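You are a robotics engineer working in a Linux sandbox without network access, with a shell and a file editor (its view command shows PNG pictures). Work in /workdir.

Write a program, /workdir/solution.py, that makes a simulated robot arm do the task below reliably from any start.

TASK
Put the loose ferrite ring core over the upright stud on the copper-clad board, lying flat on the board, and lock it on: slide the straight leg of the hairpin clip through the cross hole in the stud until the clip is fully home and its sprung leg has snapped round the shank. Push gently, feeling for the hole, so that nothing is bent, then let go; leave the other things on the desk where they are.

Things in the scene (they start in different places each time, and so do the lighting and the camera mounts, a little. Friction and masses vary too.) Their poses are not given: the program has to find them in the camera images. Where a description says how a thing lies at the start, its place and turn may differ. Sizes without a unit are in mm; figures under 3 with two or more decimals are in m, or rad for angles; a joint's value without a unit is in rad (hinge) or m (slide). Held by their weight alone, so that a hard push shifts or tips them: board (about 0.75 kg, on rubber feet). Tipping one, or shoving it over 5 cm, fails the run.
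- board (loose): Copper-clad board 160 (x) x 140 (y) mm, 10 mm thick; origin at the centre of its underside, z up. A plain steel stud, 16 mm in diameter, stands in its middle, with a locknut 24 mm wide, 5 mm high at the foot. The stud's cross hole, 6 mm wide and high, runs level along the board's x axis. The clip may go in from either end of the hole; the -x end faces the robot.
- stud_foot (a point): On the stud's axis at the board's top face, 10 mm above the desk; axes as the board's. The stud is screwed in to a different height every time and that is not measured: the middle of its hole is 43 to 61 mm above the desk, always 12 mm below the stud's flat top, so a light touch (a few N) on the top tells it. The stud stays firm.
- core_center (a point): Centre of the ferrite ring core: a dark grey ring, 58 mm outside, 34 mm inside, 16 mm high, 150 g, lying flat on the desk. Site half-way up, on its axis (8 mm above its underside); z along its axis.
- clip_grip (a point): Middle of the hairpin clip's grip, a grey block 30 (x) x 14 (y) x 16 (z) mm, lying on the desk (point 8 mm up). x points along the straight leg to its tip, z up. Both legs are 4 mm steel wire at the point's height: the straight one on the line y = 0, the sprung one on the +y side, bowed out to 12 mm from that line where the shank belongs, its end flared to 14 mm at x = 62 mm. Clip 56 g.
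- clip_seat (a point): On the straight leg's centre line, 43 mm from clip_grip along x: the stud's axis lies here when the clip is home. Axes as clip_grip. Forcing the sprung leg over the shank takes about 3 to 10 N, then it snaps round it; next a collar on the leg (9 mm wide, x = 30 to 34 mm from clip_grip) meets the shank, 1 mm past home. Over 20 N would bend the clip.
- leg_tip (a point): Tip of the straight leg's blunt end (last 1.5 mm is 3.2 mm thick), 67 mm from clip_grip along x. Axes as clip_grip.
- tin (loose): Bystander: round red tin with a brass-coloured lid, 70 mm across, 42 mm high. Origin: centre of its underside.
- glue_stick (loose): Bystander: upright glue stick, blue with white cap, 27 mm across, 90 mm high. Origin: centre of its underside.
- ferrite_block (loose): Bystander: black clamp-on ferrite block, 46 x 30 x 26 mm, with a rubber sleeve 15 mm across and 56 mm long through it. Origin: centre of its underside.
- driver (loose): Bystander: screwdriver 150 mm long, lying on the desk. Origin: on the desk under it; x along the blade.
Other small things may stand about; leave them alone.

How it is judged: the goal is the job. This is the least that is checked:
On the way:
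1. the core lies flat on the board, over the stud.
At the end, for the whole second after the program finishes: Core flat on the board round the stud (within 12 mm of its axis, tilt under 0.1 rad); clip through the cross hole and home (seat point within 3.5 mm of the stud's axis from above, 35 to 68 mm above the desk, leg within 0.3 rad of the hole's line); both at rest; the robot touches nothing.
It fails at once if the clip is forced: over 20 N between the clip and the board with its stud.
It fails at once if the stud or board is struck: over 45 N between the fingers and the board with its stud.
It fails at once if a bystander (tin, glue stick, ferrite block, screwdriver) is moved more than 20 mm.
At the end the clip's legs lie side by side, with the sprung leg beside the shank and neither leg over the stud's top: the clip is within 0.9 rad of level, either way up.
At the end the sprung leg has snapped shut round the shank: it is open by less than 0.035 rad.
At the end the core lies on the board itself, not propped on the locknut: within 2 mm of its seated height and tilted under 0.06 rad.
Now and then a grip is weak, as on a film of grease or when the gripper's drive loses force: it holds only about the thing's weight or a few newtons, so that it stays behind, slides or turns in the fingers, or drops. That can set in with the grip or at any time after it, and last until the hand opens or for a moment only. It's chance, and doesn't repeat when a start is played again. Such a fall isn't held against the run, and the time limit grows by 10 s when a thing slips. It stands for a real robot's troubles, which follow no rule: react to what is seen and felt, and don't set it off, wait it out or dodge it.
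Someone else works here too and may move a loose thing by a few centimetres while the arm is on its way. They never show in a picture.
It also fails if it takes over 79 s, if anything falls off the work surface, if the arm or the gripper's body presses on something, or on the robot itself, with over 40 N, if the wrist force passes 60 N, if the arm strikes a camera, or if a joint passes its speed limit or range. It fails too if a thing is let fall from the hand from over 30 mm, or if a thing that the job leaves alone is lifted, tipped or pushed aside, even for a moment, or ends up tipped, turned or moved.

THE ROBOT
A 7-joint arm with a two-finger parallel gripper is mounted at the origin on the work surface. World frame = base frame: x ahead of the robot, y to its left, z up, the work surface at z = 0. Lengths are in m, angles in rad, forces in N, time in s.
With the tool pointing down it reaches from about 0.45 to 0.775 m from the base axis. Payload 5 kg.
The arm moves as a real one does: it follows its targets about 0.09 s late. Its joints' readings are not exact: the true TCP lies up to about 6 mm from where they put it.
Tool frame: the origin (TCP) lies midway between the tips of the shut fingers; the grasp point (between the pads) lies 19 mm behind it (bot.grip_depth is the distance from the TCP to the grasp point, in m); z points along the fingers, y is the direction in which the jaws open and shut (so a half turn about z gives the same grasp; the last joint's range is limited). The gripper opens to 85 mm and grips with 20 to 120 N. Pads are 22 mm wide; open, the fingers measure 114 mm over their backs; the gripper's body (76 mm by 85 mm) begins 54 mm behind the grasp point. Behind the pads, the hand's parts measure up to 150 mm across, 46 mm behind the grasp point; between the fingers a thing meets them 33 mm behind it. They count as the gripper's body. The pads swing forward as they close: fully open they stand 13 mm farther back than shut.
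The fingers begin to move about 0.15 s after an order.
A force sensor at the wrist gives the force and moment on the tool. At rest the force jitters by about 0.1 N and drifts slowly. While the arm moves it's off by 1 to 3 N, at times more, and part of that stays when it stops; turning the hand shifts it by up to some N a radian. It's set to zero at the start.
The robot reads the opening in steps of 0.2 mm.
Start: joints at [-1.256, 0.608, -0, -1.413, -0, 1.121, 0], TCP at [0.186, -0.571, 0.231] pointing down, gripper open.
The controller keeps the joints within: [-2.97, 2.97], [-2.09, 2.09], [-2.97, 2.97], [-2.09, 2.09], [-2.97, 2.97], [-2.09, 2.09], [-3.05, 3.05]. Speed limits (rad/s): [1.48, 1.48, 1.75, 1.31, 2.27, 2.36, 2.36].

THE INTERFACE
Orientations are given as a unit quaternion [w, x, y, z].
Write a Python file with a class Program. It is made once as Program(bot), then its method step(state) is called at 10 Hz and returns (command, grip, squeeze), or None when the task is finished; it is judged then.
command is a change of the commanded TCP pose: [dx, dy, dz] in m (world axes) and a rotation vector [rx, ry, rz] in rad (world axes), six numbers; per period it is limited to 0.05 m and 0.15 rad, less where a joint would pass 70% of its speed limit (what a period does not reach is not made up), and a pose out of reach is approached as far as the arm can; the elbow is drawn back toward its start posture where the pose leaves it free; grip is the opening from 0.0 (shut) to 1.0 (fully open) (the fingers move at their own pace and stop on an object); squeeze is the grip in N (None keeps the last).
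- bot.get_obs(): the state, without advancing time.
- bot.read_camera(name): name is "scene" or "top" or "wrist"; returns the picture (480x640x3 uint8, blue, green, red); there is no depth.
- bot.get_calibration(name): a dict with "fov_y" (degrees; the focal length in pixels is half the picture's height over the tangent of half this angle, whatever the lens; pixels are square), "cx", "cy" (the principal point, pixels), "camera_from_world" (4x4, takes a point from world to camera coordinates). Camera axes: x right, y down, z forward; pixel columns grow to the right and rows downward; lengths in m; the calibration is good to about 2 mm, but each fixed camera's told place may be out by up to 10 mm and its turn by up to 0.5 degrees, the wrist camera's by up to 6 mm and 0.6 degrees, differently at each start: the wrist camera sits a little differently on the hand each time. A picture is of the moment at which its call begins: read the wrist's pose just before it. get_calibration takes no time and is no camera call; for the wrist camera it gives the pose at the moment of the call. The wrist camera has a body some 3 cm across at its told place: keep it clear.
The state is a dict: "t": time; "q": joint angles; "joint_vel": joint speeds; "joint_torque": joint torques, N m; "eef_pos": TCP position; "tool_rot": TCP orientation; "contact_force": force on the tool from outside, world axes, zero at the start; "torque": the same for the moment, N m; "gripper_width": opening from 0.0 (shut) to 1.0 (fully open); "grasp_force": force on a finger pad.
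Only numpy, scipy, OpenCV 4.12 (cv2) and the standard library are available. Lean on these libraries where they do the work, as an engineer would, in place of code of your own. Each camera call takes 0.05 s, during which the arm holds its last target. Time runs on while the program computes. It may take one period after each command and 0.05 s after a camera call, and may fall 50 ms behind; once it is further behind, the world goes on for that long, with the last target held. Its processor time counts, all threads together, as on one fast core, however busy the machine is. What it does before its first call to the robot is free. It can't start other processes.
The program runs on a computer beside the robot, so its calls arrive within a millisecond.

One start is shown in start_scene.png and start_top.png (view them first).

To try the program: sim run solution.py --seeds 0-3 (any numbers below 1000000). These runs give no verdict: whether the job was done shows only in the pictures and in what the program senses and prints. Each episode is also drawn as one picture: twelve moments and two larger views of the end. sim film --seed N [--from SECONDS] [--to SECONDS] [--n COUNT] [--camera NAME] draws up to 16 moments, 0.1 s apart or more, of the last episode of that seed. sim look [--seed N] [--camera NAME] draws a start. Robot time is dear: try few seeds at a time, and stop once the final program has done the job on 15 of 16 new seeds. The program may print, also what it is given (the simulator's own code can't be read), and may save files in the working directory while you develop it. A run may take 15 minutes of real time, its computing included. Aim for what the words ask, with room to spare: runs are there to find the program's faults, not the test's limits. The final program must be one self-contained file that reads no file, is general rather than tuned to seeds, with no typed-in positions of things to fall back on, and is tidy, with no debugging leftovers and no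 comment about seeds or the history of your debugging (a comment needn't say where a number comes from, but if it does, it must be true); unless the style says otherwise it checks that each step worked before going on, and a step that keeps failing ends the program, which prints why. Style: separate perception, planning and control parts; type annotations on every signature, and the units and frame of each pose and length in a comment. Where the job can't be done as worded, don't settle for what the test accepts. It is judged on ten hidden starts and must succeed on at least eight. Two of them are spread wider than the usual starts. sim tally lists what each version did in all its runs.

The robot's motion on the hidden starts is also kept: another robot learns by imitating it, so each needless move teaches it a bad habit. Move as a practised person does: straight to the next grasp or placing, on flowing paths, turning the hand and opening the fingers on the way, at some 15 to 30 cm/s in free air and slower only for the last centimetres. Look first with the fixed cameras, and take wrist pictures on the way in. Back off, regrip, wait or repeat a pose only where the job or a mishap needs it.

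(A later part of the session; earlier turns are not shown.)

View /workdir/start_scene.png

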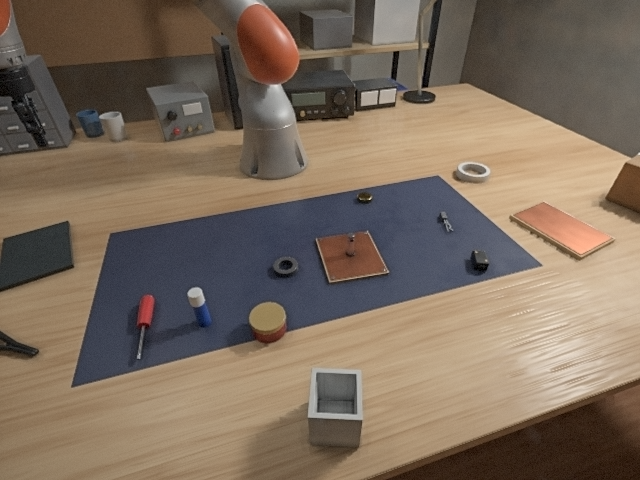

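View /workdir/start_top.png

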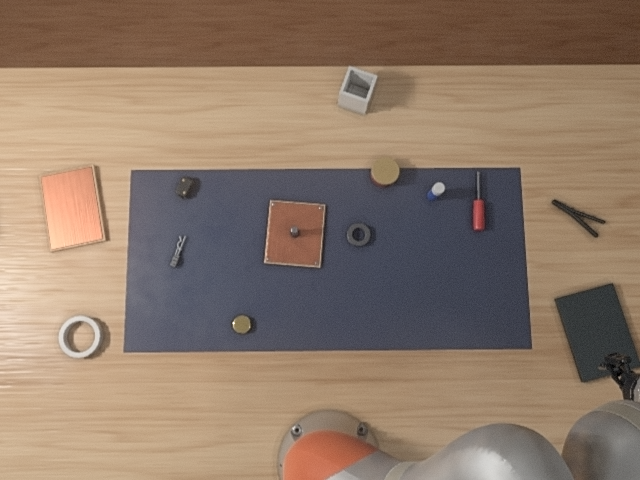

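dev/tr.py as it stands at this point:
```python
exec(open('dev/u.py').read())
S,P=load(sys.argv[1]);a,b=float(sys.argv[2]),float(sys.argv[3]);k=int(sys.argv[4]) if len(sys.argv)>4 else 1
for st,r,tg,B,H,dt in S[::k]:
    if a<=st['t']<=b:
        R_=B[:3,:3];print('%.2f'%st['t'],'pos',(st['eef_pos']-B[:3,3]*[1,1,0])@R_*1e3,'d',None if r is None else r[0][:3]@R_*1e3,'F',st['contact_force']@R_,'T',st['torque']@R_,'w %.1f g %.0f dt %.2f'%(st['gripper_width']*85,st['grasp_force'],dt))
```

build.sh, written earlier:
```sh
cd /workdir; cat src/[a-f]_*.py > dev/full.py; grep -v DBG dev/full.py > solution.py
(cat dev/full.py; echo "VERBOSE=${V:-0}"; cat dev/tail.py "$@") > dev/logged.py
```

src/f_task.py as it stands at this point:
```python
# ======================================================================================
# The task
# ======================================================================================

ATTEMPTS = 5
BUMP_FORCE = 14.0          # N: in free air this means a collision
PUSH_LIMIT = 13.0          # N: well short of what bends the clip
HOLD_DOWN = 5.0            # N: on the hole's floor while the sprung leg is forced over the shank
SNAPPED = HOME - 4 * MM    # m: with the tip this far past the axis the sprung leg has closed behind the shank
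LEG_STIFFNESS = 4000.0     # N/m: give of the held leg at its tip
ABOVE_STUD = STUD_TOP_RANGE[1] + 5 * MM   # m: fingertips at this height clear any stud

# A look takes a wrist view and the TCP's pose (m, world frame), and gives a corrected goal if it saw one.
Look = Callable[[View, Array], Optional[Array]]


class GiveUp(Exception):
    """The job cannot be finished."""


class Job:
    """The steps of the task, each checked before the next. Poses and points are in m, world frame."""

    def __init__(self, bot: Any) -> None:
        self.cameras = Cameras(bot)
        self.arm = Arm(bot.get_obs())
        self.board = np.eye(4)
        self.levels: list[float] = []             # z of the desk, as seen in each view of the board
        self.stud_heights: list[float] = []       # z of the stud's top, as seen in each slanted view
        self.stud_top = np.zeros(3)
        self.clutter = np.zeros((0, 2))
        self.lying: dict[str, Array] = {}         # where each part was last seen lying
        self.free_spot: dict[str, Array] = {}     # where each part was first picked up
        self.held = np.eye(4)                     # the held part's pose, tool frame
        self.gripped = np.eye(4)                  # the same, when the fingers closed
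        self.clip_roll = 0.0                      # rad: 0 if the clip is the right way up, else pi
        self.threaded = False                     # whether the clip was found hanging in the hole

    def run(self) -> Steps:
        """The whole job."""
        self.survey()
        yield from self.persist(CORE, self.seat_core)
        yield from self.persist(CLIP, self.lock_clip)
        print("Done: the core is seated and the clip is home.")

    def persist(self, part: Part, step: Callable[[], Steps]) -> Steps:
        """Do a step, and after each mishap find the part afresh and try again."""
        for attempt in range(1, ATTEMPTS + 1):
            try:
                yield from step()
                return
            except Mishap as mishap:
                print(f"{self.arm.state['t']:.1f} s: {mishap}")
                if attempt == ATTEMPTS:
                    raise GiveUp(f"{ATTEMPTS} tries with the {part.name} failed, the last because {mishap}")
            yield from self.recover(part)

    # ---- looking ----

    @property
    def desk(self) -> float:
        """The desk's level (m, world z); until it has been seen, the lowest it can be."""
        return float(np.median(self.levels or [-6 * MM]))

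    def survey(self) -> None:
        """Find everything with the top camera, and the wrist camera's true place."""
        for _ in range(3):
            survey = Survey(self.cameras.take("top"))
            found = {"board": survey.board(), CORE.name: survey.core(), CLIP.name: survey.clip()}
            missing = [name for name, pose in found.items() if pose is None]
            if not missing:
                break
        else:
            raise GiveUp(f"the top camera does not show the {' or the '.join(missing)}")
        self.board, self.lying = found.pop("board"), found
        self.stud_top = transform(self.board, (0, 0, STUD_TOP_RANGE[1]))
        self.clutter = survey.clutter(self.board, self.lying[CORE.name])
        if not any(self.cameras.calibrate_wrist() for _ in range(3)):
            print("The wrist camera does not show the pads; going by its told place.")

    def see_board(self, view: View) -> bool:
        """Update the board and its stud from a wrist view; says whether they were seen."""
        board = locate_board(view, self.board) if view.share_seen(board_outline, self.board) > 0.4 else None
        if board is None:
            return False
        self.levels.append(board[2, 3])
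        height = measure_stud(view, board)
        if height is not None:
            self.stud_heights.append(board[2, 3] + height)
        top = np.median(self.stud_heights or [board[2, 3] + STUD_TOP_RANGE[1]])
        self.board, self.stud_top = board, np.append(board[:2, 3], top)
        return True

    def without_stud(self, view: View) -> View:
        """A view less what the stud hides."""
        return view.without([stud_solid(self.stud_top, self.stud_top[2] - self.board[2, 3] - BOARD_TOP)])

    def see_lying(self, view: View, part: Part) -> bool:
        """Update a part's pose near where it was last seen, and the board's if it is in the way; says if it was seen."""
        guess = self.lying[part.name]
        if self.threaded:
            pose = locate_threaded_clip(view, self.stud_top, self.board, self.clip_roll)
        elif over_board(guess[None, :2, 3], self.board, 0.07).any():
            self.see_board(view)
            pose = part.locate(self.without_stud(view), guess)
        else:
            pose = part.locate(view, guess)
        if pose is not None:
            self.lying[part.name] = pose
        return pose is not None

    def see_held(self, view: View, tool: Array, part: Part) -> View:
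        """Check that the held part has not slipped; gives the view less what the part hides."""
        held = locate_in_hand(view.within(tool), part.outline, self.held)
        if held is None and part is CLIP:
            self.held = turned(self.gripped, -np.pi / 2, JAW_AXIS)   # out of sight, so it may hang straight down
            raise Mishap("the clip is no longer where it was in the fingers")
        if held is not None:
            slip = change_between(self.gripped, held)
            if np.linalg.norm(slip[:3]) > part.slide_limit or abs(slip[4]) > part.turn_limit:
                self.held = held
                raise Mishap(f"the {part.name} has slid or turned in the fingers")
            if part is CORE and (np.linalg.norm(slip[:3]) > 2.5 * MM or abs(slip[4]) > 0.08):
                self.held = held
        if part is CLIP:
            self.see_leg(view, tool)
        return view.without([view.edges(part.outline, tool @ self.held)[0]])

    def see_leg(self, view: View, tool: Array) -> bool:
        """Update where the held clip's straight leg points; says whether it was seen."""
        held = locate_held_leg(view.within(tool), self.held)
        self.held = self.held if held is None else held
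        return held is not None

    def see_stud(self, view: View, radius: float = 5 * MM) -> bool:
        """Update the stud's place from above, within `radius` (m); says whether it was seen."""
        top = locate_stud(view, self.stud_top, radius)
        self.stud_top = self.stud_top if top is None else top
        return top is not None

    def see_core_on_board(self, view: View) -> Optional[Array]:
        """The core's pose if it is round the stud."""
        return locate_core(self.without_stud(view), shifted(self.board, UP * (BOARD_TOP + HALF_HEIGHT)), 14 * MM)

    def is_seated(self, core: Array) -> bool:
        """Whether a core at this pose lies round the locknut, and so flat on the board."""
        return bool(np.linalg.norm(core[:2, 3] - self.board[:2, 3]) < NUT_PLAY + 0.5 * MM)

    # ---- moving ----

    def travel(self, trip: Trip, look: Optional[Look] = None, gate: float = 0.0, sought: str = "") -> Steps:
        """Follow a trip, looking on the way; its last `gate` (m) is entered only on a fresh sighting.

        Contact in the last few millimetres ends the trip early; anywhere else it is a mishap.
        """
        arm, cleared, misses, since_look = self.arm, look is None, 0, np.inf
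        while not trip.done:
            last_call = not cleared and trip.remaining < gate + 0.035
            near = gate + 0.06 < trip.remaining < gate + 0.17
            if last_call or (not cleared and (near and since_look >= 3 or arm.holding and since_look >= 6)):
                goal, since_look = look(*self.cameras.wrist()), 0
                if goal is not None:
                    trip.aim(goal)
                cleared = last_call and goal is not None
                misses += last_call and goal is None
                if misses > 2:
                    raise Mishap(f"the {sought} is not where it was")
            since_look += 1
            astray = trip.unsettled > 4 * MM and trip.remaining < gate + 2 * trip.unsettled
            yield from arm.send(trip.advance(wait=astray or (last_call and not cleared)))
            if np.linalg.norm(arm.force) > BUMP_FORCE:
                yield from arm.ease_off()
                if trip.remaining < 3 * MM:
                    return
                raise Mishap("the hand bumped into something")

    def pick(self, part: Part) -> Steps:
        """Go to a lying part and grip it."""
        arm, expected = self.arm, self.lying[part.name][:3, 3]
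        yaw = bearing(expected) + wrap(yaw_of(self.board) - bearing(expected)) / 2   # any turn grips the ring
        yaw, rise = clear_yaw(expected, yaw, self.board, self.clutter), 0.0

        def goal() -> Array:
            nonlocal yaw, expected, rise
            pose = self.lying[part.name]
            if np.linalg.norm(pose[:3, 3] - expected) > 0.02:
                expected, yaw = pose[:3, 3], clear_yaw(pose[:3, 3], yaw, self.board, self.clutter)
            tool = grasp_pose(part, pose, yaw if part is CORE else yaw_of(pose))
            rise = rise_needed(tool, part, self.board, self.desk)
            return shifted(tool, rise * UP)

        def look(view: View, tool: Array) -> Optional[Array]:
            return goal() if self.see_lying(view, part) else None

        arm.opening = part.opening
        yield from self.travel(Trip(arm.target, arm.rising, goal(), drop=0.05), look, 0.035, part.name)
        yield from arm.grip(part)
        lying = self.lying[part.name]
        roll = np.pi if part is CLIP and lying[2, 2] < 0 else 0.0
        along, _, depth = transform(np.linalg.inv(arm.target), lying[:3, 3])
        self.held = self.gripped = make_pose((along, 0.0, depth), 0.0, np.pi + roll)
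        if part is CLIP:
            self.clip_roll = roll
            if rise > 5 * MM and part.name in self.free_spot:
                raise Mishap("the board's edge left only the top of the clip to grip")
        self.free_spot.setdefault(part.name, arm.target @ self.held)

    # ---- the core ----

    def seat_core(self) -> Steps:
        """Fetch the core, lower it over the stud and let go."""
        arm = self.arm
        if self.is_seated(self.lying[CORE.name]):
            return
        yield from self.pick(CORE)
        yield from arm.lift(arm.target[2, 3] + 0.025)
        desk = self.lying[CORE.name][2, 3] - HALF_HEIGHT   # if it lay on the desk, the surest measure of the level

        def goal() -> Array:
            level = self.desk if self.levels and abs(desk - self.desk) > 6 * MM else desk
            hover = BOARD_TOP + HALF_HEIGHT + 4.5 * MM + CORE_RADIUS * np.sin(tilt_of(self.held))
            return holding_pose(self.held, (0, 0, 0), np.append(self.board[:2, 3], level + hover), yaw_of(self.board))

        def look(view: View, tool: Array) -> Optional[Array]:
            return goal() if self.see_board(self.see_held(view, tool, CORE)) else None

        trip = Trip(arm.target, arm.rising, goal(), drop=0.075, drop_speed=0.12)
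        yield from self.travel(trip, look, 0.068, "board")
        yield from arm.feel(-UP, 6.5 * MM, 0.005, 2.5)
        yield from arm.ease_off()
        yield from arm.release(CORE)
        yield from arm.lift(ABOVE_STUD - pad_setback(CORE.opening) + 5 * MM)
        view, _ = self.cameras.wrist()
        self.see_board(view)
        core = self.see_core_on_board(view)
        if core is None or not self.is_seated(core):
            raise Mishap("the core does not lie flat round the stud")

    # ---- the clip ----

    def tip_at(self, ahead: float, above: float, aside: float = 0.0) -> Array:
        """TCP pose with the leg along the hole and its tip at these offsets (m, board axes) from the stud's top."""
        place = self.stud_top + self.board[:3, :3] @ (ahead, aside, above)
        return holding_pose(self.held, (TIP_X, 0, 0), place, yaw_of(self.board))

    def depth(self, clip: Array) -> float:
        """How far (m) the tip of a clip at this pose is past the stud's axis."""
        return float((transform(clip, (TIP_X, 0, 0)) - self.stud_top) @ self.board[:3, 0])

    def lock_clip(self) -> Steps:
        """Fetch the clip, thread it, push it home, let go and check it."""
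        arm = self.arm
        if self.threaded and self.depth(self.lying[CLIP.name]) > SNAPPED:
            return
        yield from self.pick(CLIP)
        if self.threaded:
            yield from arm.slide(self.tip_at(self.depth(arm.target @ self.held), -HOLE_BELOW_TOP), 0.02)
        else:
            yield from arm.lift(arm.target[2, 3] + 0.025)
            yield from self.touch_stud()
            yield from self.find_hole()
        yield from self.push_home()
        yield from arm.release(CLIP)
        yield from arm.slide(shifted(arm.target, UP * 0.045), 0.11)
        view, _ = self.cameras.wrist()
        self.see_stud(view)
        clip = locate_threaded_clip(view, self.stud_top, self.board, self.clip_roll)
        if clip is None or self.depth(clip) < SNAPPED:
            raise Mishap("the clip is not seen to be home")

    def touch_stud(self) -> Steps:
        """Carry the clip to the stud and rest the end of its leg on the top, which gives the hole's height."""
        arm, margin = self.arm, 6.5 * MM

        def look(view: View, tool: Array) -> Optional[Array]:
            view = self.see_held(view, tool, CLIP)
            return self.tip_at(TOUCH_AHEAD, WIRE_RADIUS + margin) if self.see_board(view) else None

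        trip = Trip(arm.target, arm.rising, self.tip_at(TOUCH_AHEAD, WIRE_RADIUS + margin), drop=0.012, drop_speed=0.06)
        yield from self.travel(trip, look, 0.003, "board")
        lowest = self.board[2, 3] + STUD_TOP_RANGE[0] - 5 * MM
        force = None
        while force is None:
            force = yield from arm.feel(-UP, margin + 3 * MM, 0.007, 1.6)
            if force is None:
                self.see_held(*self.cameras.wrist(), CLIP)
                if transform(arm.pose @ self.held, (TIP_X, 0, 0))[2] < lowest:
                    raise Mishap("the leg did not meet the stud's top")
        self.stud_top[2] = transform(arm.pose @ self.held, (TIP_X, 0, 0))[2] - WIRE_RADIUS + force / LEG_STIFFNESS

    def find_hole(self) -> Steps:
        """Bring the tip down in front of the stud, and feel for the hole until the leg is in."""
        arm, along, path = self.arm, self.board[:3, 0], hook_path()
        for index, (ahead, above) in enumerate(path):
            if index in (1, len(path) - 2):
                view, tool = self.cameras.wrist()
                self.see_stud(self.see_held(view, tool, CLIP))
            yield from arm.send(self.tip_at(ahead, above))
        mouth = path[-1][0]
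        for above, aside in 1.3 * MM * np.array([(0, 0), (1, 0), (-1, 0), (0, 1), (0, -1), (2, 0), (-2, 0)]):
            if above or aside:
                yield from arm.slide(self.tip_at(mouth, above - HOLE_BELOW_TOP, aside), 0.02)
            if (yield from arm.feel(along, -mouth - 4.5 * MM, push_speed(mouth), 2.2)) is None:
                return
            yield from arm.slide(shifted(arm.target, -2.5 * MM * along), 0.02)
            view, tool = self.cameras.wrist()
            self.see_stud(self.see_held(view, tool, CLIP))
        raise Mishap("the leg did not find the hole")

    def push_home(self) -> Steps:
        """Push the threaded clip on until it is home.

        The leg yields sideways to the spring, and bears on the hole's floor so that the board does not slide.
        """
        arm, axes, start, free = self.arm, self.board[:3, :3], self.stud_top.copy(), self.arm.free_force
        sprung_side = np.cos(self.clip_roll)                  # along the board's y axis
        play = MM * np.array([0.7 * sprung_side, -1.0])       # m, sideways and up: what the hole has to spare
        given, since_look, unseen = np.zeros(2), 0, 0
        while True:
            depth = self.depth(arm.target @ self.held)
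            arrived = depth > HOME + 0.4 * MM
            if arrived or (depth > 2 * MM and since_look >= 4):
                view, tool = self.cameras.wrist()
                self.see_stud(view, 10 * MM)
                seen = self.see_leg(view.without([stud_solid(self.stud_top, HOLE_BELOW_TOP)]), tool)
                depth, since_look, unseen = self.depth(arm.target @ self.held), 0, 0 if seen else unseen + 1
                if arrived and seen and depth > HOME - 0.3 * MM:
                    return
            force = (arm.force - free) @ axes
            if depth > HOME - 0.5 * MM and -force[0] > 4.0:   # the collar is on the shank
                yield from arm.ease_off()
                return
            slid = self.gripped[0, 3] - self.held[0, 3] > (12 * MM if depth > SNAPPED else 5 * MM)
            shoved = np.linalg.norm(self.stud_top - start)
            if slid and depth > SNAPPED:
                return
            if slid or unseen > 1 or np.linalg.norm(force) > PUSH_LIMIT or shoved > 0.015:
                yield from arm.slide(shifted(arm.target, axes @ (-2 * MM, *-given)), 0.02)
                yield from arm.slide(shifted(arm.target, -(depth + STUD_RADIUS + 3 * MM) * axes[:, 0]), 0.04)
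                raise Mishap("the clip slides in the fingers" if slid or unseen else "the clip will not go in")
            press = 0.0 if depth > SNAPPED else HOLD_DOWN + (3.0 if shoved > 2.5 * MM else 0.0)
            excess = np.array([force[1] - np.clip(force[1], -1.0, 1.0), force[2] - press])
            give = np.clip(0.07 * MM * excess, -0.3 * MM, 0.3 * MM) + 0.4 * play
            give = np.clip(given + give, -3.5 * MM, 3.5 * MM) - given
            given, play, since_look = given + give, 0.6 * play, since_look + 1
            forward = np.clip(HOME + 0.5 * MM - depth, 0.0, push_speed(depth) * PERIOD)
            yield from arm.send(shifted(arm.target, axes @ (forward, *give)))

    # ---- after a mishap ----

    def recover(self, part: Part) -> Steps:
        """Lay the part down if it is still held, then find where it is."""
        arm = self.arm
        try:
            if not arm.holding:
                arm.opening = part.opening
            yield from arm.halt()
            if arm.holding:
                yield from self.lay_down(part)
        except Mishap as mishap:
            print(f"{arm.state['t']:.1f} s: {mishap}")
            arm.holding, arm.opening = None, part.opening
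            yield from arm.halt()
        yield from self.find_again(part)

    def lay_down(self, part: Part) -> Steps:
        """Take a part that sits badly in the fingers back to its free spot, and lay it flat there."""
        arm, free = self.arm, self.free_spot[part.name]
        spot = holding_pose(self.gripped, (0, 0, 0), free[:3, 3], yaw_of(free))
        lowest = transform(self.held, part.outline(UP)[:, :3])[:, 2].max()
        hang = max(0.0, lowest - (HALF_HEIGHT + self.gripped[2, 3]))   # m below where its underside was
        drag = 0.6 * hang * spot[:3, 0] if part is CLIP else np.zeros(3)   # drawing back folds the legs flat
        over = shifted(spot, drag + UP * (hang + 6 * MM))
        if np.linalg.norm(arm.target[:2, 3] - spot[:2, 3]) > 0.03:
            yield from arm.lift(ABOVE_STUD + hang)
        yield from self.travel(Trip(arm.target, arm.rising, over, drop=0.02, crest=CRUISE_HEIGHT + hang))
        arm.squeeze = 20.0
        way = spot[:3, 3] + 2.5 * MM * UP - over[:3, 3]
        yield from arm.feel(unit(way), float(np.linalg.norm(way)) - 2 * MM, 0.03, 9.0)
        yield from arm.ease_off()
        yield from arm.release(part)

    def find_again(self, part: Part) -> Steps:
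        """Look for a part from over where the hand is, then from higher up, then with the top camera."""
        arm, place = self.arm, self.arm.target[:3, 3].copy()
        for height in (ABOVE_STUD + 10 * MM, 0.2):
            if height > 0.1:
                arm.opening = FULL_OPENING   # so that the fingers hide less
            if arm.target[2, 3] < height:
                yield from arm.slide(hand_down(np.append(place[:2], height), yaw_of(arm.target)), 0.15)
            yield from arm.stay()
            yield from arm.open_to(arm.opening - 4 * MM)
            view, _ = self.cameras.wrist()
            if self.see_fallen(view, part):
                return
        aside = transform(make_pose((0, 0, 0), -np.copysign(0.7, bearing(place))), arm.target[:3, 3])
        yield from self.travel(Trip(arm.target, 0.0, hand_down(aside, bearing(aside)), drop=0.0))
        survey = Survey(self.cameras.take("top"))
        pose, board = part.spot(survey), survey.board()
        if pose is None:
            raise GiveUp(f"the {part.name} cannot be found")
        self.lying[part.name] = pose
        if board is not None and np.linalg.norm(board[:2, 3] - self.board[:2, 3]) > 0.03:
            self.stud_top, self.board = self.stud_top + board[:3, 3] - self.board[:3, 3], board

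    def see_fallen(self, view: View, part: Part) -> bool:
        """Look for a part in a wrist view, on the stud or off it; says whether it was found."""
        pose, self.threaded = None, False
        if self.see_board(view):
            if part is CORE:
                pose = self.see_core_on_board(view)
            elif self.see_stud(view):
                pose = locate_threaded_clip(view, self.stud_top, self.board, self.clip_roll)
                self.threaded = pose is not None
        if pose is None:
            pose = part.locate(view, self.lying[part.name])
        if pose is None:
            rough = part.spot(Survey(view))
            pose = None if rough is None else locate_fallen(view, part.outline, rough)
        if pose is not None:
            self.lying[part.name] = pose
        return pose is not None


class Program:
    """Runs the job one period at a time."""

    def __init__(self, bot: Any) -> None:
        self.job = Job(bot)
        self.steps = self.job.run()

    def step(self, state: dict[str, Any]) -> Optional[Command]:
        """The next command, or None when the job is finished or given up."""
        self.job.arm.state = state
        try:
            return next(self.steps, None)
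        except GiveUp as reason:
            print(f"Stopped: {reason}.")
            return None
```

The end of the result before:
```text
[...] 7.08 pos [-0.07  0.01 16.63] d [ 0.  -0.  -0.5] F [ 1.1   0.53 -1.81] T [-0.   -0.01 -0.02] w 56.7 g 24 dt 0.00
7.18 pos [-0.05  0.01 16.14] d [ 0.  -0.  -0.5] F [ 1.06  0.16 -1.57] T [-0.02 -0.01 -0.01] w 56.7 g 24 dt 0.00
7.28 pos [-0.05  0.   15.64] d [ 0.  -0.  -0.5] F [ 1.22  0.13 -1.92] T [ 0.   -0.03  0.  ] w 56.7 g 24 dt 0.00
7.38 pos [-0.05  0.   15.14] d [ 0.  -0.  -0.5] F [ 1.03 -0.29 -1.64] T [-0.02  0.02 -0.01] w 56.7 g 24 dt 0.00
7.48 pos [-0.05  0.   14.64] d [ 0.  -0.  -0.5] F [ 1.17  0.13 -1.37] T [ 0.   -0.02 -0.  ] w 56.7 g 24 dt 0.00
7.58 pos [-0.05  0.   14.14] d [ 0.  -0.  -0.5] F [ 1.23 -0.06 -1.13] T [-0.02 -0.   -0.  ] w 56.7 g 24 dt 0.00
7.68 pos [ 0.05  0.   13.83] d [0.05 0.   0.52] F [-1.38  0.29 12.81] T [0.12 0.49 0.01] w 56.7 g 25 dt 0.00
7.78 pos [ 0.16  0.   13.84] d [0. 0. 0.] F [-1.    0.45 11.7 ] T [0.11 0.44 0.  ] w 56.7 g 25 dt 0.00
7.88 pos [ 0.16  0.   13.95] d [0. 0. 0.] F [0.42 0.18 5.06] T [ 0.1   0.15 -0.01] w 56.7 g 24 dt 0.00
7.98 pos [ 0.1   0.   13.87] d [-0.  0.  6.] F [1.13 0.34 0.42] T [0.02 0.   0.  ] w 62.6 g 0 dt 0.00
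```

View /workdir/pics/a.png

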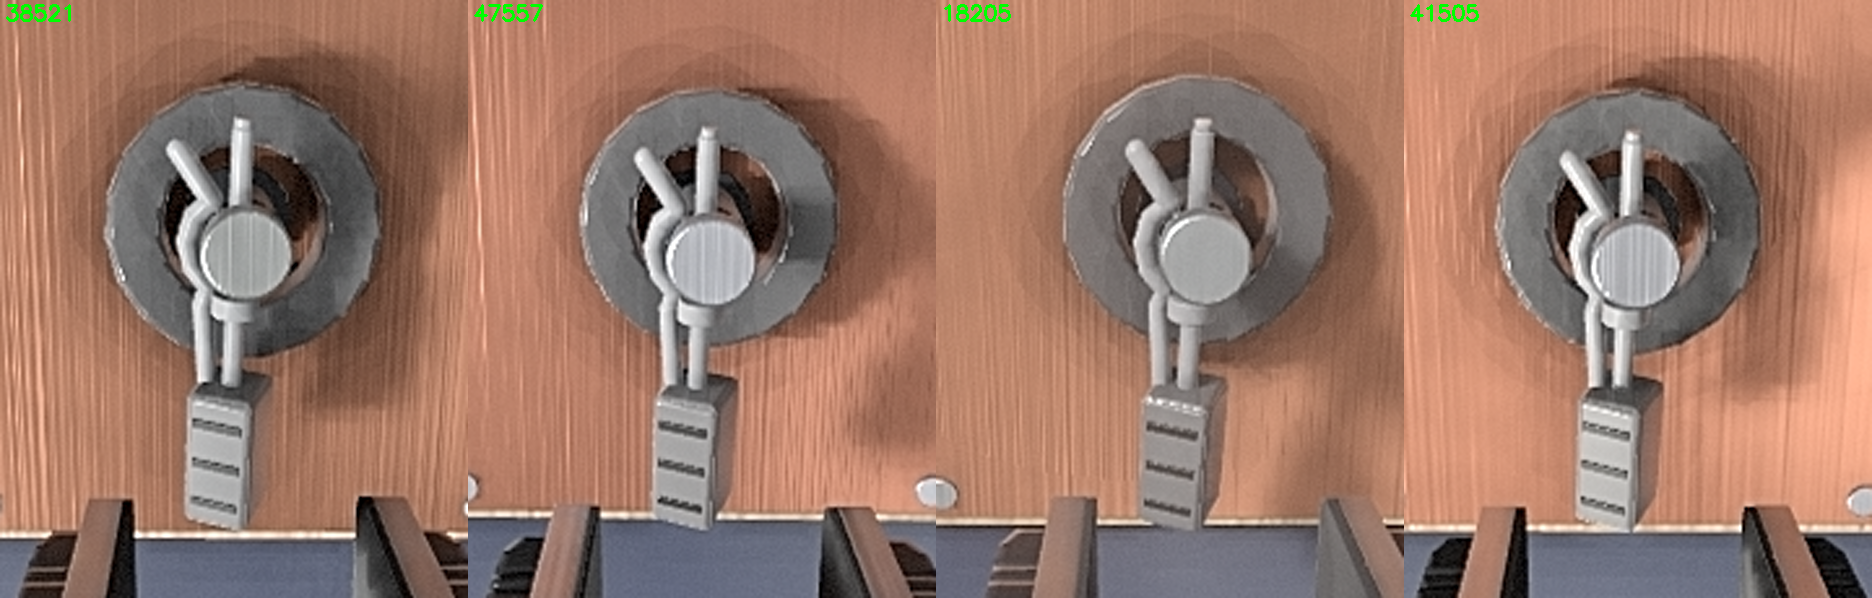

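```bash
cd /workdir && cat > dev/t11.py <<'E'
exec(open('dev/u.py').read())
for i,top,vis,t in ((38521,61.7,57.6,21),(47557,76.8,70.9,18.6),(18205,68.6,68.4,21),(41505,65.7,63.2,19.5)):
    S,V=views(i);o,v,tool=[x for x in V if x[0]['t']>t][0];B=S[-1][3]
    out=[]
    for z in (top+2,top,top-2,top-4,top-6,top-8):
        DBG.clear();p=locate_stud(v,np.r_[B[:2,3],z/1e3],.005);DBG.clear();k=locate_threaded_clip(v,p,B,0.)
        out.append((round(z),DBG[0] if DBG else None,None if k is None else round((transform(k,(TIP_X,0,0))-p)@B[:3,0]*1e3,1)))
    q=fit(v,stud_outline,make_pose(p),[3*MM]*3+[FIXED]*3,(2.5,2,1.5))
    print(i,top,vis,desc(q.pose)[2],*out)
E
python3 dev/t11.py | sed 's/np.float64//g'
```

```text
Traceback (most recent call last):
  File "/workdir/dev/t11.py", line 3, in <module>
    S,V=views(i);o,v,tool=[x for x in V if x[0]['t']>t][0];B=S[-1][3]
                          ~~~~~~~~~~~~~~~~~~~~~~~~~~~~~^^^
IndexError: list index out of range
```

```bash
cd /workdir && sed -i "s/o,v,tool=\[x for x in V if x\[0\]\['t'\]>t\]\[0\]/o,v,tool=[x for x in V if x[0]['t']>16 and x[0]['gripper_width']>.3][0]/" dev/t11.py && python3 dev/t11.py | sed 's/np.float64//g'
```

```text
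38521 61.7 57.6 56.7 (64, (0.66, 0.62), (22.8)) (62, (0.68, 0.67), (23.5)) (60, (0.68, 0.74), (22.9)) (58, (0.66, 0.72), (22.7)) (56, (0.63, 0.65), None) (54, (0.63, 0.66), (21.5))
47557 76.8 70.9 65.36 (79, (0.6, 0.64), (26.4)) (77, (0.61, 0.6), (26.3)) (75, (0.59, 0.69), (24.7)) (73, (0.62, 0.73), (24.2)) (71, (0.65, 0.85), (23.6)) (69, (0.64, 0.9), (22.9))
18205 68.6 68.4 58.56 (71, (0.63, 0.72), (24.0)) (69, (0.66, 0.84), (23.6)) (67, (0.66, 0.85), (22.9)) (65, (0.63, 0.85), (22.3)) (63, (0.62, 0.82), (21.8)) (61, (0.62, 0.63), (20.7))
41505 65.7 63.2 57.93 (68, (0.67, 0.66), (24.6)) (66, (0.69, 0.73), (24.4)) (64, (0.69, 0.81), (23.0)) (62, (0.68, 0.89), (23.0)) (60, (0.68, 0.91), (22.5)) (58, (0.66, 0.88), (22.2))
```

```bash
cd /workdir && python3 - <<'E'
exec(open('dev/ed.py').read())
sub('src/f_task.py',
('''        top = np.median(self.stud_heights or [board[2, 3] + STUD_TOP_RANGE[1]])
        self.board, self.stud_top = board, np.append(board[:2, 3], top)
''','''        self.board = board
        self.stud_top = np.append(board[:2, 3], self.seen_top)
'''),
('''    def survey(self)''','''    @property
    def seen_top(self) -> float:
        """The level (m, world z) of the stud's top by sight; until it has been seen, the highest it can be."""
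        return float(np.median(self.stud_heights or [self.board[2, 3] + STUD_TOP_RANGE[1]]))

    def survey(self)'''),
('''        view, _ = self.cameras.wrist()
        self.see_stud(view)
        clip =''','''        self.stud_top[2] = (self.stud_top[2] + self.seen_top) / 2   # the felt level includes any droop of the held leg
        view, _ = self.cameras.wrist()
        self.see_stud(view)
        clip ='''),
('arm, margin = self.arm, 6.5 * MM','arm, margin = self.arm, 7.5 * MM'))
E
cat > dev/f1.py <<'E'
LOOSE=13.87;MISS=.0024
FAULTS={38521:[('drop','core',lambda d,z,j:d<.012 and z<.11),('miss','clip',lambda d,z,j:z<j.stud_top[2]-.003 and d<.09)],
 47557:[('drop','clip',lambda d,z,j:d<.085 and z<j.stud_top[2]-.004)],
 18205:[('loose','clip',lambda d,z,j:z<j.stud_top[2]-.005 and d<.064)],
 41505:[('drop','core',lambda d,z,j:d<.13),('drop','clip',lambda d,z,j:d<.058 and z<j.stud_top[2]-.004)]}
E
V=0 sh dev/build.sh dev/fault.py dev/f1.py; sim run dev/logged.py --seeds 7-10
```

```text
seed 7: ran (27.7 s, 0.15 s of it while the program computed)
  peaks (forces smoothed over 0.04 s; joint_speed as a share of its limit): {'wrist_N': 13.67, 'joint_speed': 0.33}
  printed:
    id 38521
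      5.60 picked core [396.4 272.    7.6  -0.    0.    0. ] desk -6.0 [] depth -3.6
      FAULT drop 7.50 0.0 0.098
    8.2 s: the core slipped out of the fingers
      core on board [ 0.78 -4.24 17.53] [(0.67, 0.72)] mount [-1.5  -0.36 -1.46]
      11.65 picked clip [ 617.3 -205.3    9.9   -0.    -0.    -1.9] desk 0.1 [ 0.5 -0.5 -0.3  0.1  1.3] depth -1.1
    13.5 s: the clip has slid or turned in the fingers
      16.05 feel [-0.29  0.01 -0.96] went 3.7 of 5.3 None
      18.25 picked clip [ 616.5 -205.5   10.3   -0.    -0.    -1.4] desk 0.5 [ 0.5 -0.5 -0.3  0.1  1.3  0.9  1.8] depth -1.1
      21.70 feel [-0. -0. -1.] went 4.3 of 10.5 2.1
      FAULT wrong height
      23.40 feel [ 0.97 -0.24 -0.  ] went 5.7 of 6.0 None
      25.50 push: F min [-3.42 -0.34  0.27] max [1.51 1.08 6.17] stud moved [ 0.94  0.51 -0.  ] depth 23.4 held [   0.85   -0.04   -1.11 -180.      0.     -0.18] top 64.4 58.3
      threaded depth 23.8 [(0.66, 0.76)]
    Done: the core is seated and the clip is home.
seed 8: ran (38.85 s, 1.05 s of it while the program computed)
  peaks (forces smoothed over 0.04 s; joint_speed as a share of its limit): {'wrist_N': 13.72, 'joint_speed': 0.37}; upsets: ['core was moved 16 mm at 2.4 s']
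  printed:
    id 47557
      4.11 picked core [ 477.6 -109.6    6.6   -0.     0.     0. ] desk -6.0 [] depth -3.6
      7.21 feel [-0. -0. -1.] went 1.6 of 6.5 4.5
      core on board [-0.44 -0.13 17.06] [(0.67, 0.76)] mount [-2.8  -0.93 -1.78]
      10.91 picked clip [361.3 400.    8.    0.    0.    0.8] desk -0.5 [-0.4 -0.6 -0.8  1.1] depth -1.1
      14.86 feel [-0. -0. -1.] went 8.5 of 10.5 2.2
      FAULT drop 15.31 0.079 0.064
    16.0 s: the clip slipped out of the fingers
      threaded None []
      19.06 picked clip [448.9  71.2   2.3  -2.2  -1.5  31.6] desk -0.7 [-0.4 -0.6 -0.8  1.1 -0.  -0.7 -0.9 -0.5 -0.7 -0.5 -1.4 -1.5] depth 1.9
      22.21 feel [-0. -0. -1.] went 10.0 of 10.5 None
      23.76 feel [-0. -0. -1.] went 10.0 of 10.5 None
    23.8 s: the clip has slid or turned in the fingers
      26.21 feel [ 0.  0. -1.] went 0.7 of 1.5 None
      29.00 picked clip [367.6 398.1   9.   -0.1  -0.1   4.2] desk -0.6 [-0.4 -0.6 -0.8  1.1 -0.  -0.7 -0.9 -0.5 -0.7 -0.5 -1.4 -1.5  0.5 -0.2 -1.4] depth -1.1
      32.85 feel [-0. -0. -1.] went 7.8 of 10.5 2.8
      34.55 feel [ 0.97  0.25 -0.  ] went 5.8 of 6.0 None
      36.65 push: F min [-5.33 -0.53 -0.53] max [0.22 2.26 6.93] stud moved [-0.38  0.64 -0.  ] depth 24.7 held [   0.25    0.07   -1.11 -180.      0.      0.21] top 71.5 71.1
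      threaded depth 23.0 [(0.62, 0.85)]
    Done: the core is seated and the clip is home.
seed 9: ran (21.96 s, 0.36 s of it while the program computed)
  peaks (forces smoothed over 0.04 s; joint_speed as a share of its limit): {'wrist_N': 13.84, 'joint_speed': 0.44}; upsets: ['core was moved 22 mm at 3.7 s']
  printed:
    id 18205
      5.74 picked core [374.5 196.6   5.8  -0.    0.   -0. ] desk -6.0 [] depth -3.6
      9.26 feel [-0. -0. -1.] went 2.1 of 6.5 5.6
      core on board [ 0.76 -0.93 18.83] [(0.61, 0.69)] mount [-1.51  3.61 -1.97]
      12.56 picked clip [ 500.1 -124.9    8.2   -0.    -0.   -22.4] desk -0.5 [-0.7 -2.1 -0.3  1.5] depth -1.1
      15.96 feel [-0. -0. -1.] went 7.8 of 10.5 2.6
      17.66 feel [0.97 0.24 0.  ] went 5.8 of 6.0 None
      FAULT loose 18.06
         g 2.717185467481613
      19.76 push: F min [-4.13 -0.32 -0.52] max [0.78 1.74 4.5 ] stud moved [-0.58  0.45 -0.  ] depth 24.1 held [  -0.89    0.16   -1.1  -180.     -0.      0.16] top 68.6 68.3
      threaded depth 24.0 [(0.66, 0.68)]
    Done: the core is seated and the clip is home.
seed 10: ran (51.79 s, 4.89 s of it while the program computed)
  peaks (forces smoothed over 0.04 s; joint_speed as a share of its limit): {'wrist_N': 14.14, 'joint_speed': 0.45}
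  printed:
    id 41505
      3.46 picked core [ 368.3 -245.8    6.1   -0.    -0.     0. ] desk -6.0 [] depth -3.6
      FAULT drop 4.96 0.123 0.14
    5.7 s: the core slipped out of the fingers
      core on board None [] mount [-4.83 -2.4   1.94]
      9.62 picked core [554.4 -57.1   7.3  -0.2   0.4  -0. ] desk 0.1 [ 2.5 -0.1 -0.2  0.2  0.1  0.3] depth -3.6
      13.77 feel [-0. -0. -1.] went 3.5 of 6.5 8.5
      core on board [-0.33  0.83 18.42] [(0.66, 0.74)] mount [-4.83 -2.4   1.94]
      17.57 picked clip [472.9 359.5   9.3   0.   -0.   20.8] desk 0.2 [ 2.5 -0.1 -0.2  0.2  0.1  0.3  0.7  0.4  0.3 -0.3 -0.9  0.5] depth -1.1
      20.92 feel [-0. -0. -1.] went 3.6 of 10.5 1.7
      22.62 feel [ 0.95 -0.31  0.  ] went 5.8 of 6.0 None
      FAULT drop 23.37 0.058 0.05
    24.1 s: the clip slipped out of the fingers
      threaded None []
      threaded None []
    31.0 s: the clip is not where it was
      threaded None []
      threaded None []
    37.3 s: the clip is not where it was
      threaded None []
      threaded None []
    43.9 s: the clip is not where it was
      threaded None []
      threaded None []
    50.3 s: the clip is not where it was
    Stopped: 5 tries with the clip failed, the last because the clip is not where it was.
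seed 7 drawn, picture: /workdir/pics/film_56_7.png
seed 8 drawn, picture: /workdir/pics/film_56_8.png
seed 9 drawn, picture: /workdir/pics/film_56_9.png
seed 10 drawn, picture: /workdir/pics/film_56_10.png
4 run
```

```bash
cd /workdir && cat dev/pp.py; python3 dev/pp.py 41505 23 32; cp data/run_41505.pkl data/run_91505.pkl; cp data/run_47557.pkl data/run_97557.pkl; cp pics/a.png pics/b.png; python3 dev/pp.py 47557 15.3 24
```

View /workdir/pics/b.png

View /workdir/pics/a.png

```text
exec(open('dev/u.py').read())
S,P=load(sys.argv[1]);a,b=float(sys.argv[2]),float(sys.argv[3]);ims=[]
for n,o,c,im in P:
    if a<=o['t']<=b:
        im=im[60:440,160:520].copy() if len(sys.argv)<5 else im.copy();cv2.putText(im,'%.2f'%o['t'],(5,20),0,.6,(0,255,0),2);ims.append(im)
sheet(ims[:20] if len(sys.argv)<5 else ims[:12],5 if len(sys.argv)<5 else 3)
```

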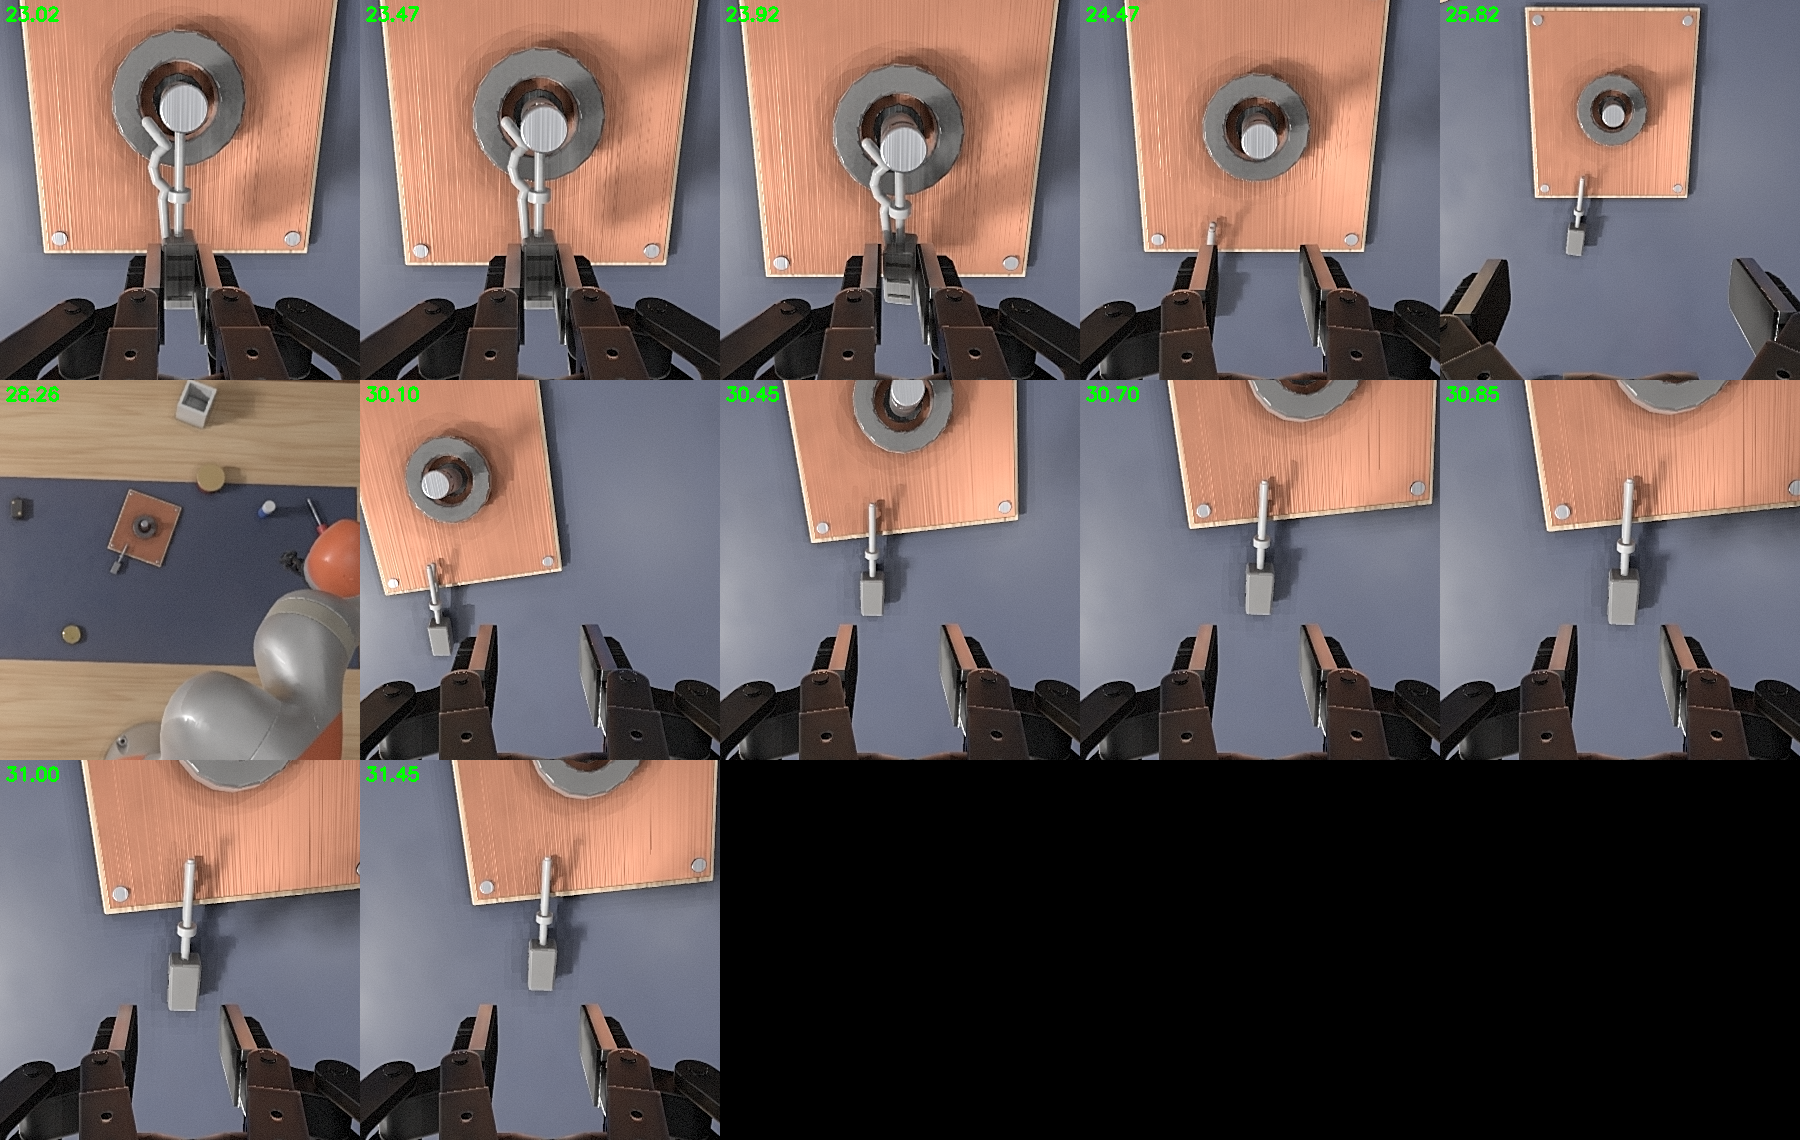

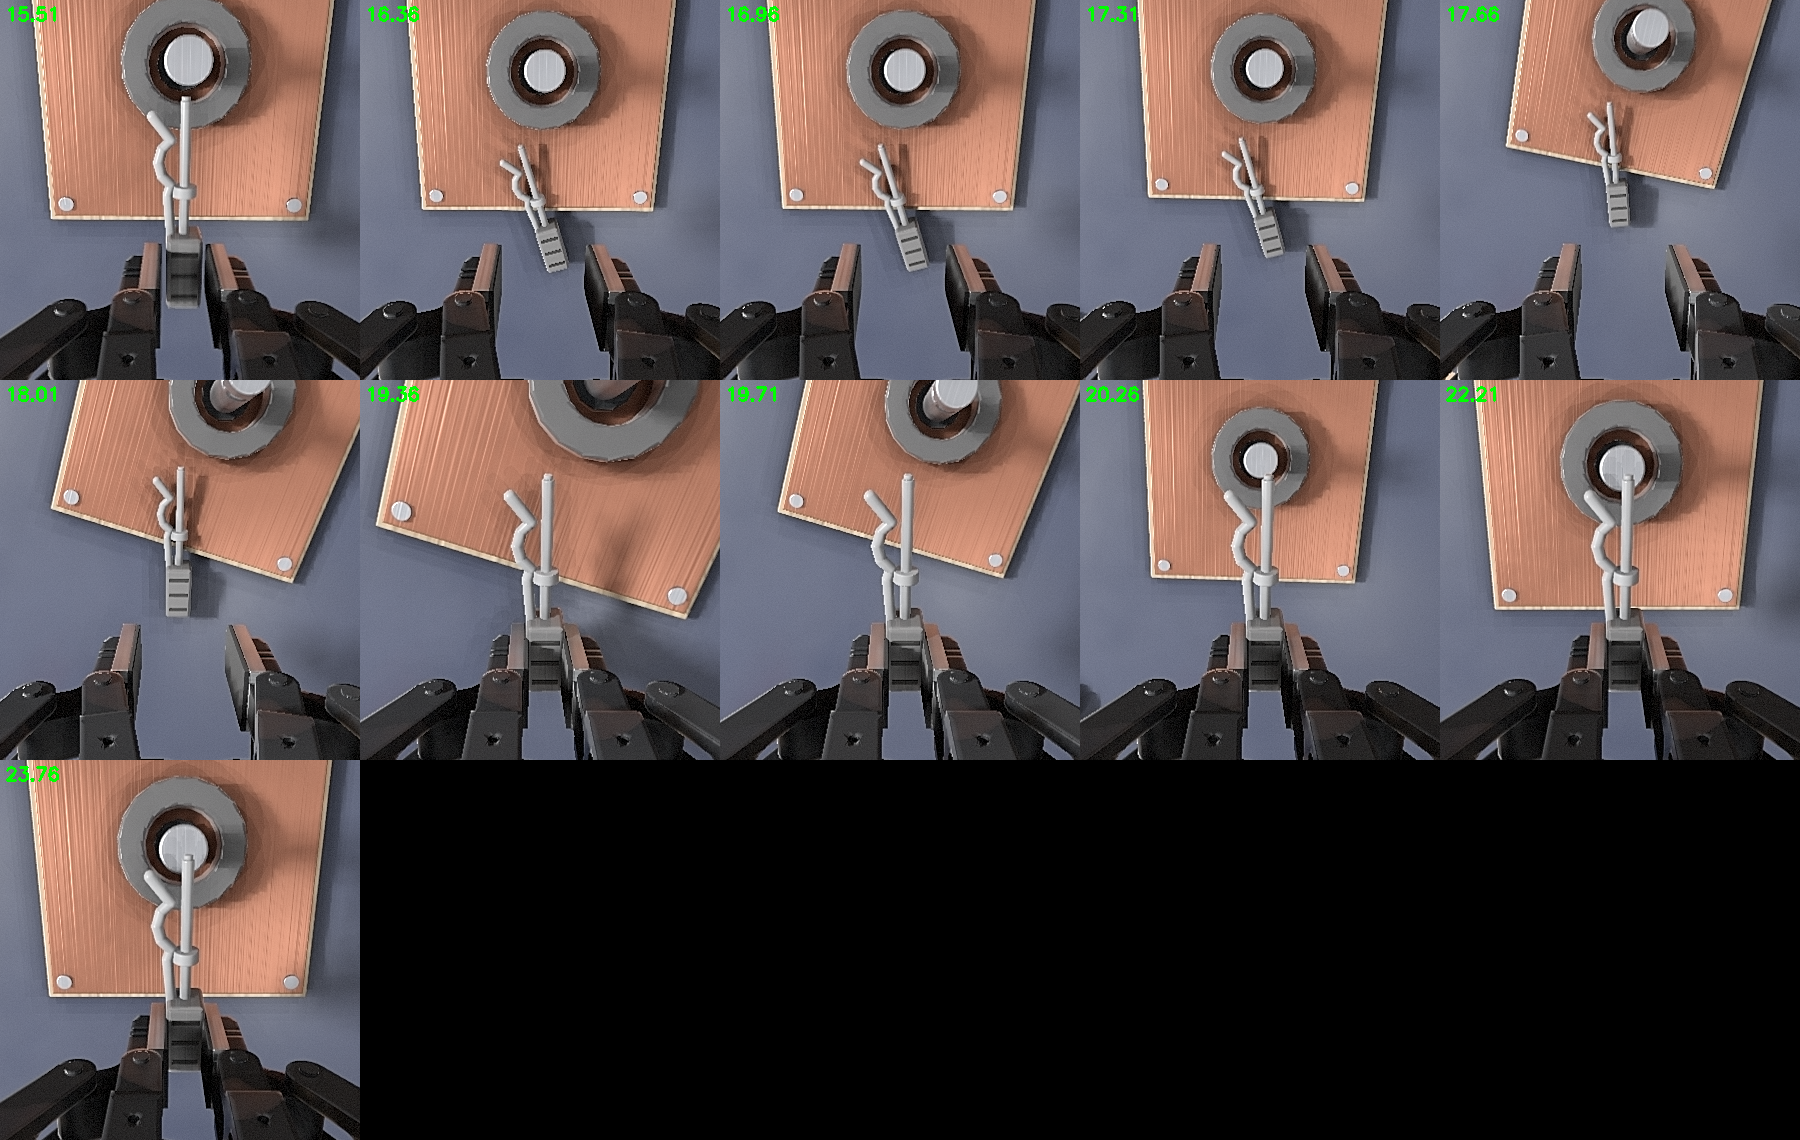

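```bash
cd /workdir && python3 dev/tr.py 38521 22.6 25.6 2 | cut -c1-100; echo; python3 dev/tr.py 47557 33.8 36.7 2 | cut -c1-100; echo;  python3 dev/tr.py 18205 16.9 19.8 2 | cut -c1-100;echo; python3 dev/tr.py 41505 21.9 23.4 2 | cut -c1-100
```

```text
22.70 pos [-77.22   0.73  51.34] d [ 0.8 -0.  -0. ] F [ 0.15  0.46 -0.93] T [0.04 0.   0.  ] w 11.8 
22.90 pos [-75.55   0.76  51.26] d [ 0.8 -0.  -0. ] F [-0.31  0.31 -0.2 ] T [0.   0.02 0.01] w 11.8 
23.10 pos [-74.05   0.75  51.24] d [ 0.8 -0.  -0. ] F [-0.34  0.15 -1.13] T [ 0.03  0.01 -0.01] w 11
23.30 pos [-72.54   0.72  51.2 ] d [ 0.8 -0.  -0. ] F [-2.47  0.13 -1.66] T [0.03 0.52 0.01] w 11.8 
23.50 pos [-70.69   0.81  50.97] d [ 1.7   0.17 -0.54] F [-1.01 -0.2  -2.62] T [-0.01  0.2   0.01] w
23.70 pos [-67.54   1.23  49.92] d [ 1.7   0.06 -0.39] F [-0.2   0.12 -0.66] T [-0.01  0.   -0.01] w
23.95 pos [-64.03   1.37  49.08] d [ 1.7   0.02 -0.33] F [-0.68 -0.14 -0.93] T [0.   0.03 0.  ] w 11
24.15 pos [-60.74   1.43  48.43] d [ 1.7   0.01 -0.31] F [-0.47 -0.2  -0.5 ] T [0.   0.03 0.  ] w 11
24.40 pos [-57.25   1.49  47.87] d [1.7 0.  0. ] F [-1.66  0.49  1.22] T [0.08 0.15 0.02] w 11.8 g 6
24.60 pos [-54.04   1.54  47.8 ] d [1.7 0.  0. ] F [-3.95  0.72  2.42] T [0.15 0.62 0.06] w 11.8 g 6
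24.85 pos [-50.45   1.56  47.82] d [ 1.7  0.  -0. ] F [-1.64  0.95  2.6 ] T [0.14 0.1  0.05] w 11.8 
25.05 pos [-47.08   1.53  47.84] d [1.57 0.   0.  ] F [-1.53 -0.17  2.43] T [0.04 0.03 0.03] w 11.8 
25.30 pos [-43.94   1.48  47.93] d [0.8  0.   0.25] F [-1.03 -0.46  2.64] T [-0.07  0.03 -0.03] w 11
25.50 pos [-42.45   1.44  48.34] d [0. 0. 0.] F [-0.39 -0.29  0.34] T [-0.07  0.02 -0.02] w 11.8 g 6

33.85 pos [-76.69   1.77  58.46] d [ 0.8  0.  -0. ] F [ 1.36 -0.04 -0.6 ] T [0.01 0.01 0.01] w 11.8 
34.05 pos [-75.02   1.77  58.38] d [ 0.8  0.  -0. ] F [ 0.83 -0.1  -0.52] T [-0.01  0.   -0.01] w 11
34.25 pos [-73.41   1.77  58.38] d [ 0.8  0.  -0. ] F [ 0.99  0.01 -0.35] T [-0.    0.01 -0.01] w 11
34.45 pos [-71.82   1.77  58.38] d [ 0.8  0.  -0. ] F [ 0.98  0.38 -0.38] T [ 0.    0.01 -0.02] w 11
34.65 pos [-70.04   1.85  58.16] d [ 1.7   0.17 -0.54] F [ 1.32  0.36 -0.84] T [-0.   -0.01 -0.  ] w
34.85 pos [-66.96   2.23  57.08] d [ 1.7   0.06 -0.25] F [0.61 0.34 2.24] T [-0.   -0.05 -0.02] w 11
35.10 pos [-63.38   2.38  56.51] d [ 1.7   0.02 -0.02] F [ 0.05 -0.07  4.74] T [ 0.01 -0.07 -0.03] w
35.30 pos [-60.06   2.43  56.43] d [1.7  0.01 0.09] F [-0.21  0.1   6.07] T [ 0.01 -0.08 -0.01] w 11
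35.55 pos [-56.68   2.55  56.55] d [1.7  0.02 0.14] F [-2.14  1.32  6.62] T [0.35 0.34 0.07] w 11.8 
35.75 pos [-53.55   2.67  56.74] d [1.7  0.1  0.09] F [-4.23  2.39  5.88] T [0.49 0.76 0.13] w 11.8 
36.00 pos [-49.76   2.84  56.96] d [1.7  0.07 0.02] F [0.25 1.97 4.98] T [ 0.45 -0.15  0.08] w 11.8 
36.20 pos [-46.46   2.91  57.06] d [1.35 0.04 0.3 ] F [0.2  1.58 5.01] T [ 0.2  -0.08  0.05] w 11.8 
36.45 pos [-43.56   2.91  57.42] d [0.8  0.   0.22] F [0.24 0.37 2.72] T [ 0.01 -0.03 -0.01] w 11.8 
36.65 pos [-42.     2.91  57.8 ] d [0. 0. 0.] F [0.34 0.01 0.31] T [0.02 0.04 0.01] w 11.8 g 69 dt 0

16.96 pos [-76.99   0.17  55.58] d [0.8 0.  0. ] F [-0.28  0.04 -1.09] T [-0.01  0.01  0.02] w 11.8 
17.16 pos [-75.32   0.16  55.5 ] d [0.8 0.  0. ] F [-0.28 -0.18 -0.93] T [-0.01 -0.01  0.01] w 11.8 
17.36 pos [-73.72   0.16  55.51] d [0.8 0.  0. ] F [-0.61 -0.04 -1.21] T [-0.03 -0.01  0.  ] w 11.8 
17.56 pos [-72.12   0.16  55.51] d [0.8 0.  0. ] F [-0.17  0.02 -0.43] T [-0.   -0.01  0.01] w 11.8 
17.76 pos [-70.34   0.24  55.29] d [ 1.7   0.17 -0.53] F [-0.36  0.02 -0.06] T [ 0.    0.01 -0.01] w
17.96 pos [-67.29   0.62  54.2 ] d [ 1.7   0.06 -0.29] F [-0.51  0.4   1.14] T [-0.   -0.01 -0.01] w
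18.21 pos [-63.7    0.75  53.6 ] d [ 1.7   0.02 -0.02] F [-1.82  0.18  4.27] T [-0.01 -0.04 -0.01] w
18.41 pos [-60.48   0.82  53.3 ] d [ 1.7   0.01 -0.31] F [-0.73  0.3  -0.52] T [ 0.04  0.03 -0.  ] w
18.66 pos [-57.19   0.96  52.64] d [ 1.7   0.04 -0.28] F [-3.02  1.66  0.08] T [0.26 0.46 0.07] w 13
18.86 pos [-54.05   1.06  52.08] d [ 1.7   0.07 -0.  ] F [-4.65  2.07  0.76] T [0.24 0.8  0.06] w 13
19.11 pos [-50.16   1.17  52.03] d [ 1.7   0.03 -0.  ] F [-0.31  1.49  0.69] T [ 0.27 -0.08  0.06] w
19.31 pos [-46.88   1.2   52.03] d [1.29 0.   0.11] F [0.27 0.78 0.7 ] T [ 0.16 -0.09  0.04] w 13.9 
19.56 pos [-44.07   1.16  52.15] d [0.8  0.   0.06] F [-0.75  0.13 -0.08] T [0.01 0.02 0.  ] w 13.9 
19.76 pos [-42.72   1.18  52.25] d [0. 0. 0.] F [-2.3   0.42  0.38] T [0.07 0.4  0.02] w 13.9 g 2 dt

22.02 pos [-76.19  -0.37  52.16] d [0.8 0.  0. ] F [ 0.06 -0.56 -1.18] T [ 0.01 -0.    0.02] w 11.8 
22.22 pos [-74.58  -0.36  52.16] d [0.8 0.  0. ] F [-0.11 -0.59 -0.65] T [0.02 0.   0.01] w 11.8 g 6
22.42 pos [-72.97  -0.36  52.16] d [0.8 0.  0. ] F [ 0.18 -0.23 -0.49] T [0.01 0.02 0.02] w 11.8 g 6
22.62 pos [-71.38  -0.36  52.16] d [ 1.3   0.28 -0.7 ] F [-0.31 -0.25 -0.48] T [ 0.01 -0.01  0.01] w
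22.82 pos [-69.03  -0.05  51.35] d [ 1.7   0.1  -0.44] F [-0.49 -0.31 -0.41] T [ 0.02 -0.01  0.01] w
23.02 pos [-65.59   0.24  50.51] d [ 1.7   0.04 -0.13] F [-0.78 -0.08  3.26] T [-0.01 -0.06 -0.  ] w
23.27 pos [-62.14   0.37  50.23] d [1.7  0.01 0.02] F [-1.27 -0.74  4.95] T [ 0.02 -0.09  0.02] w 11
```

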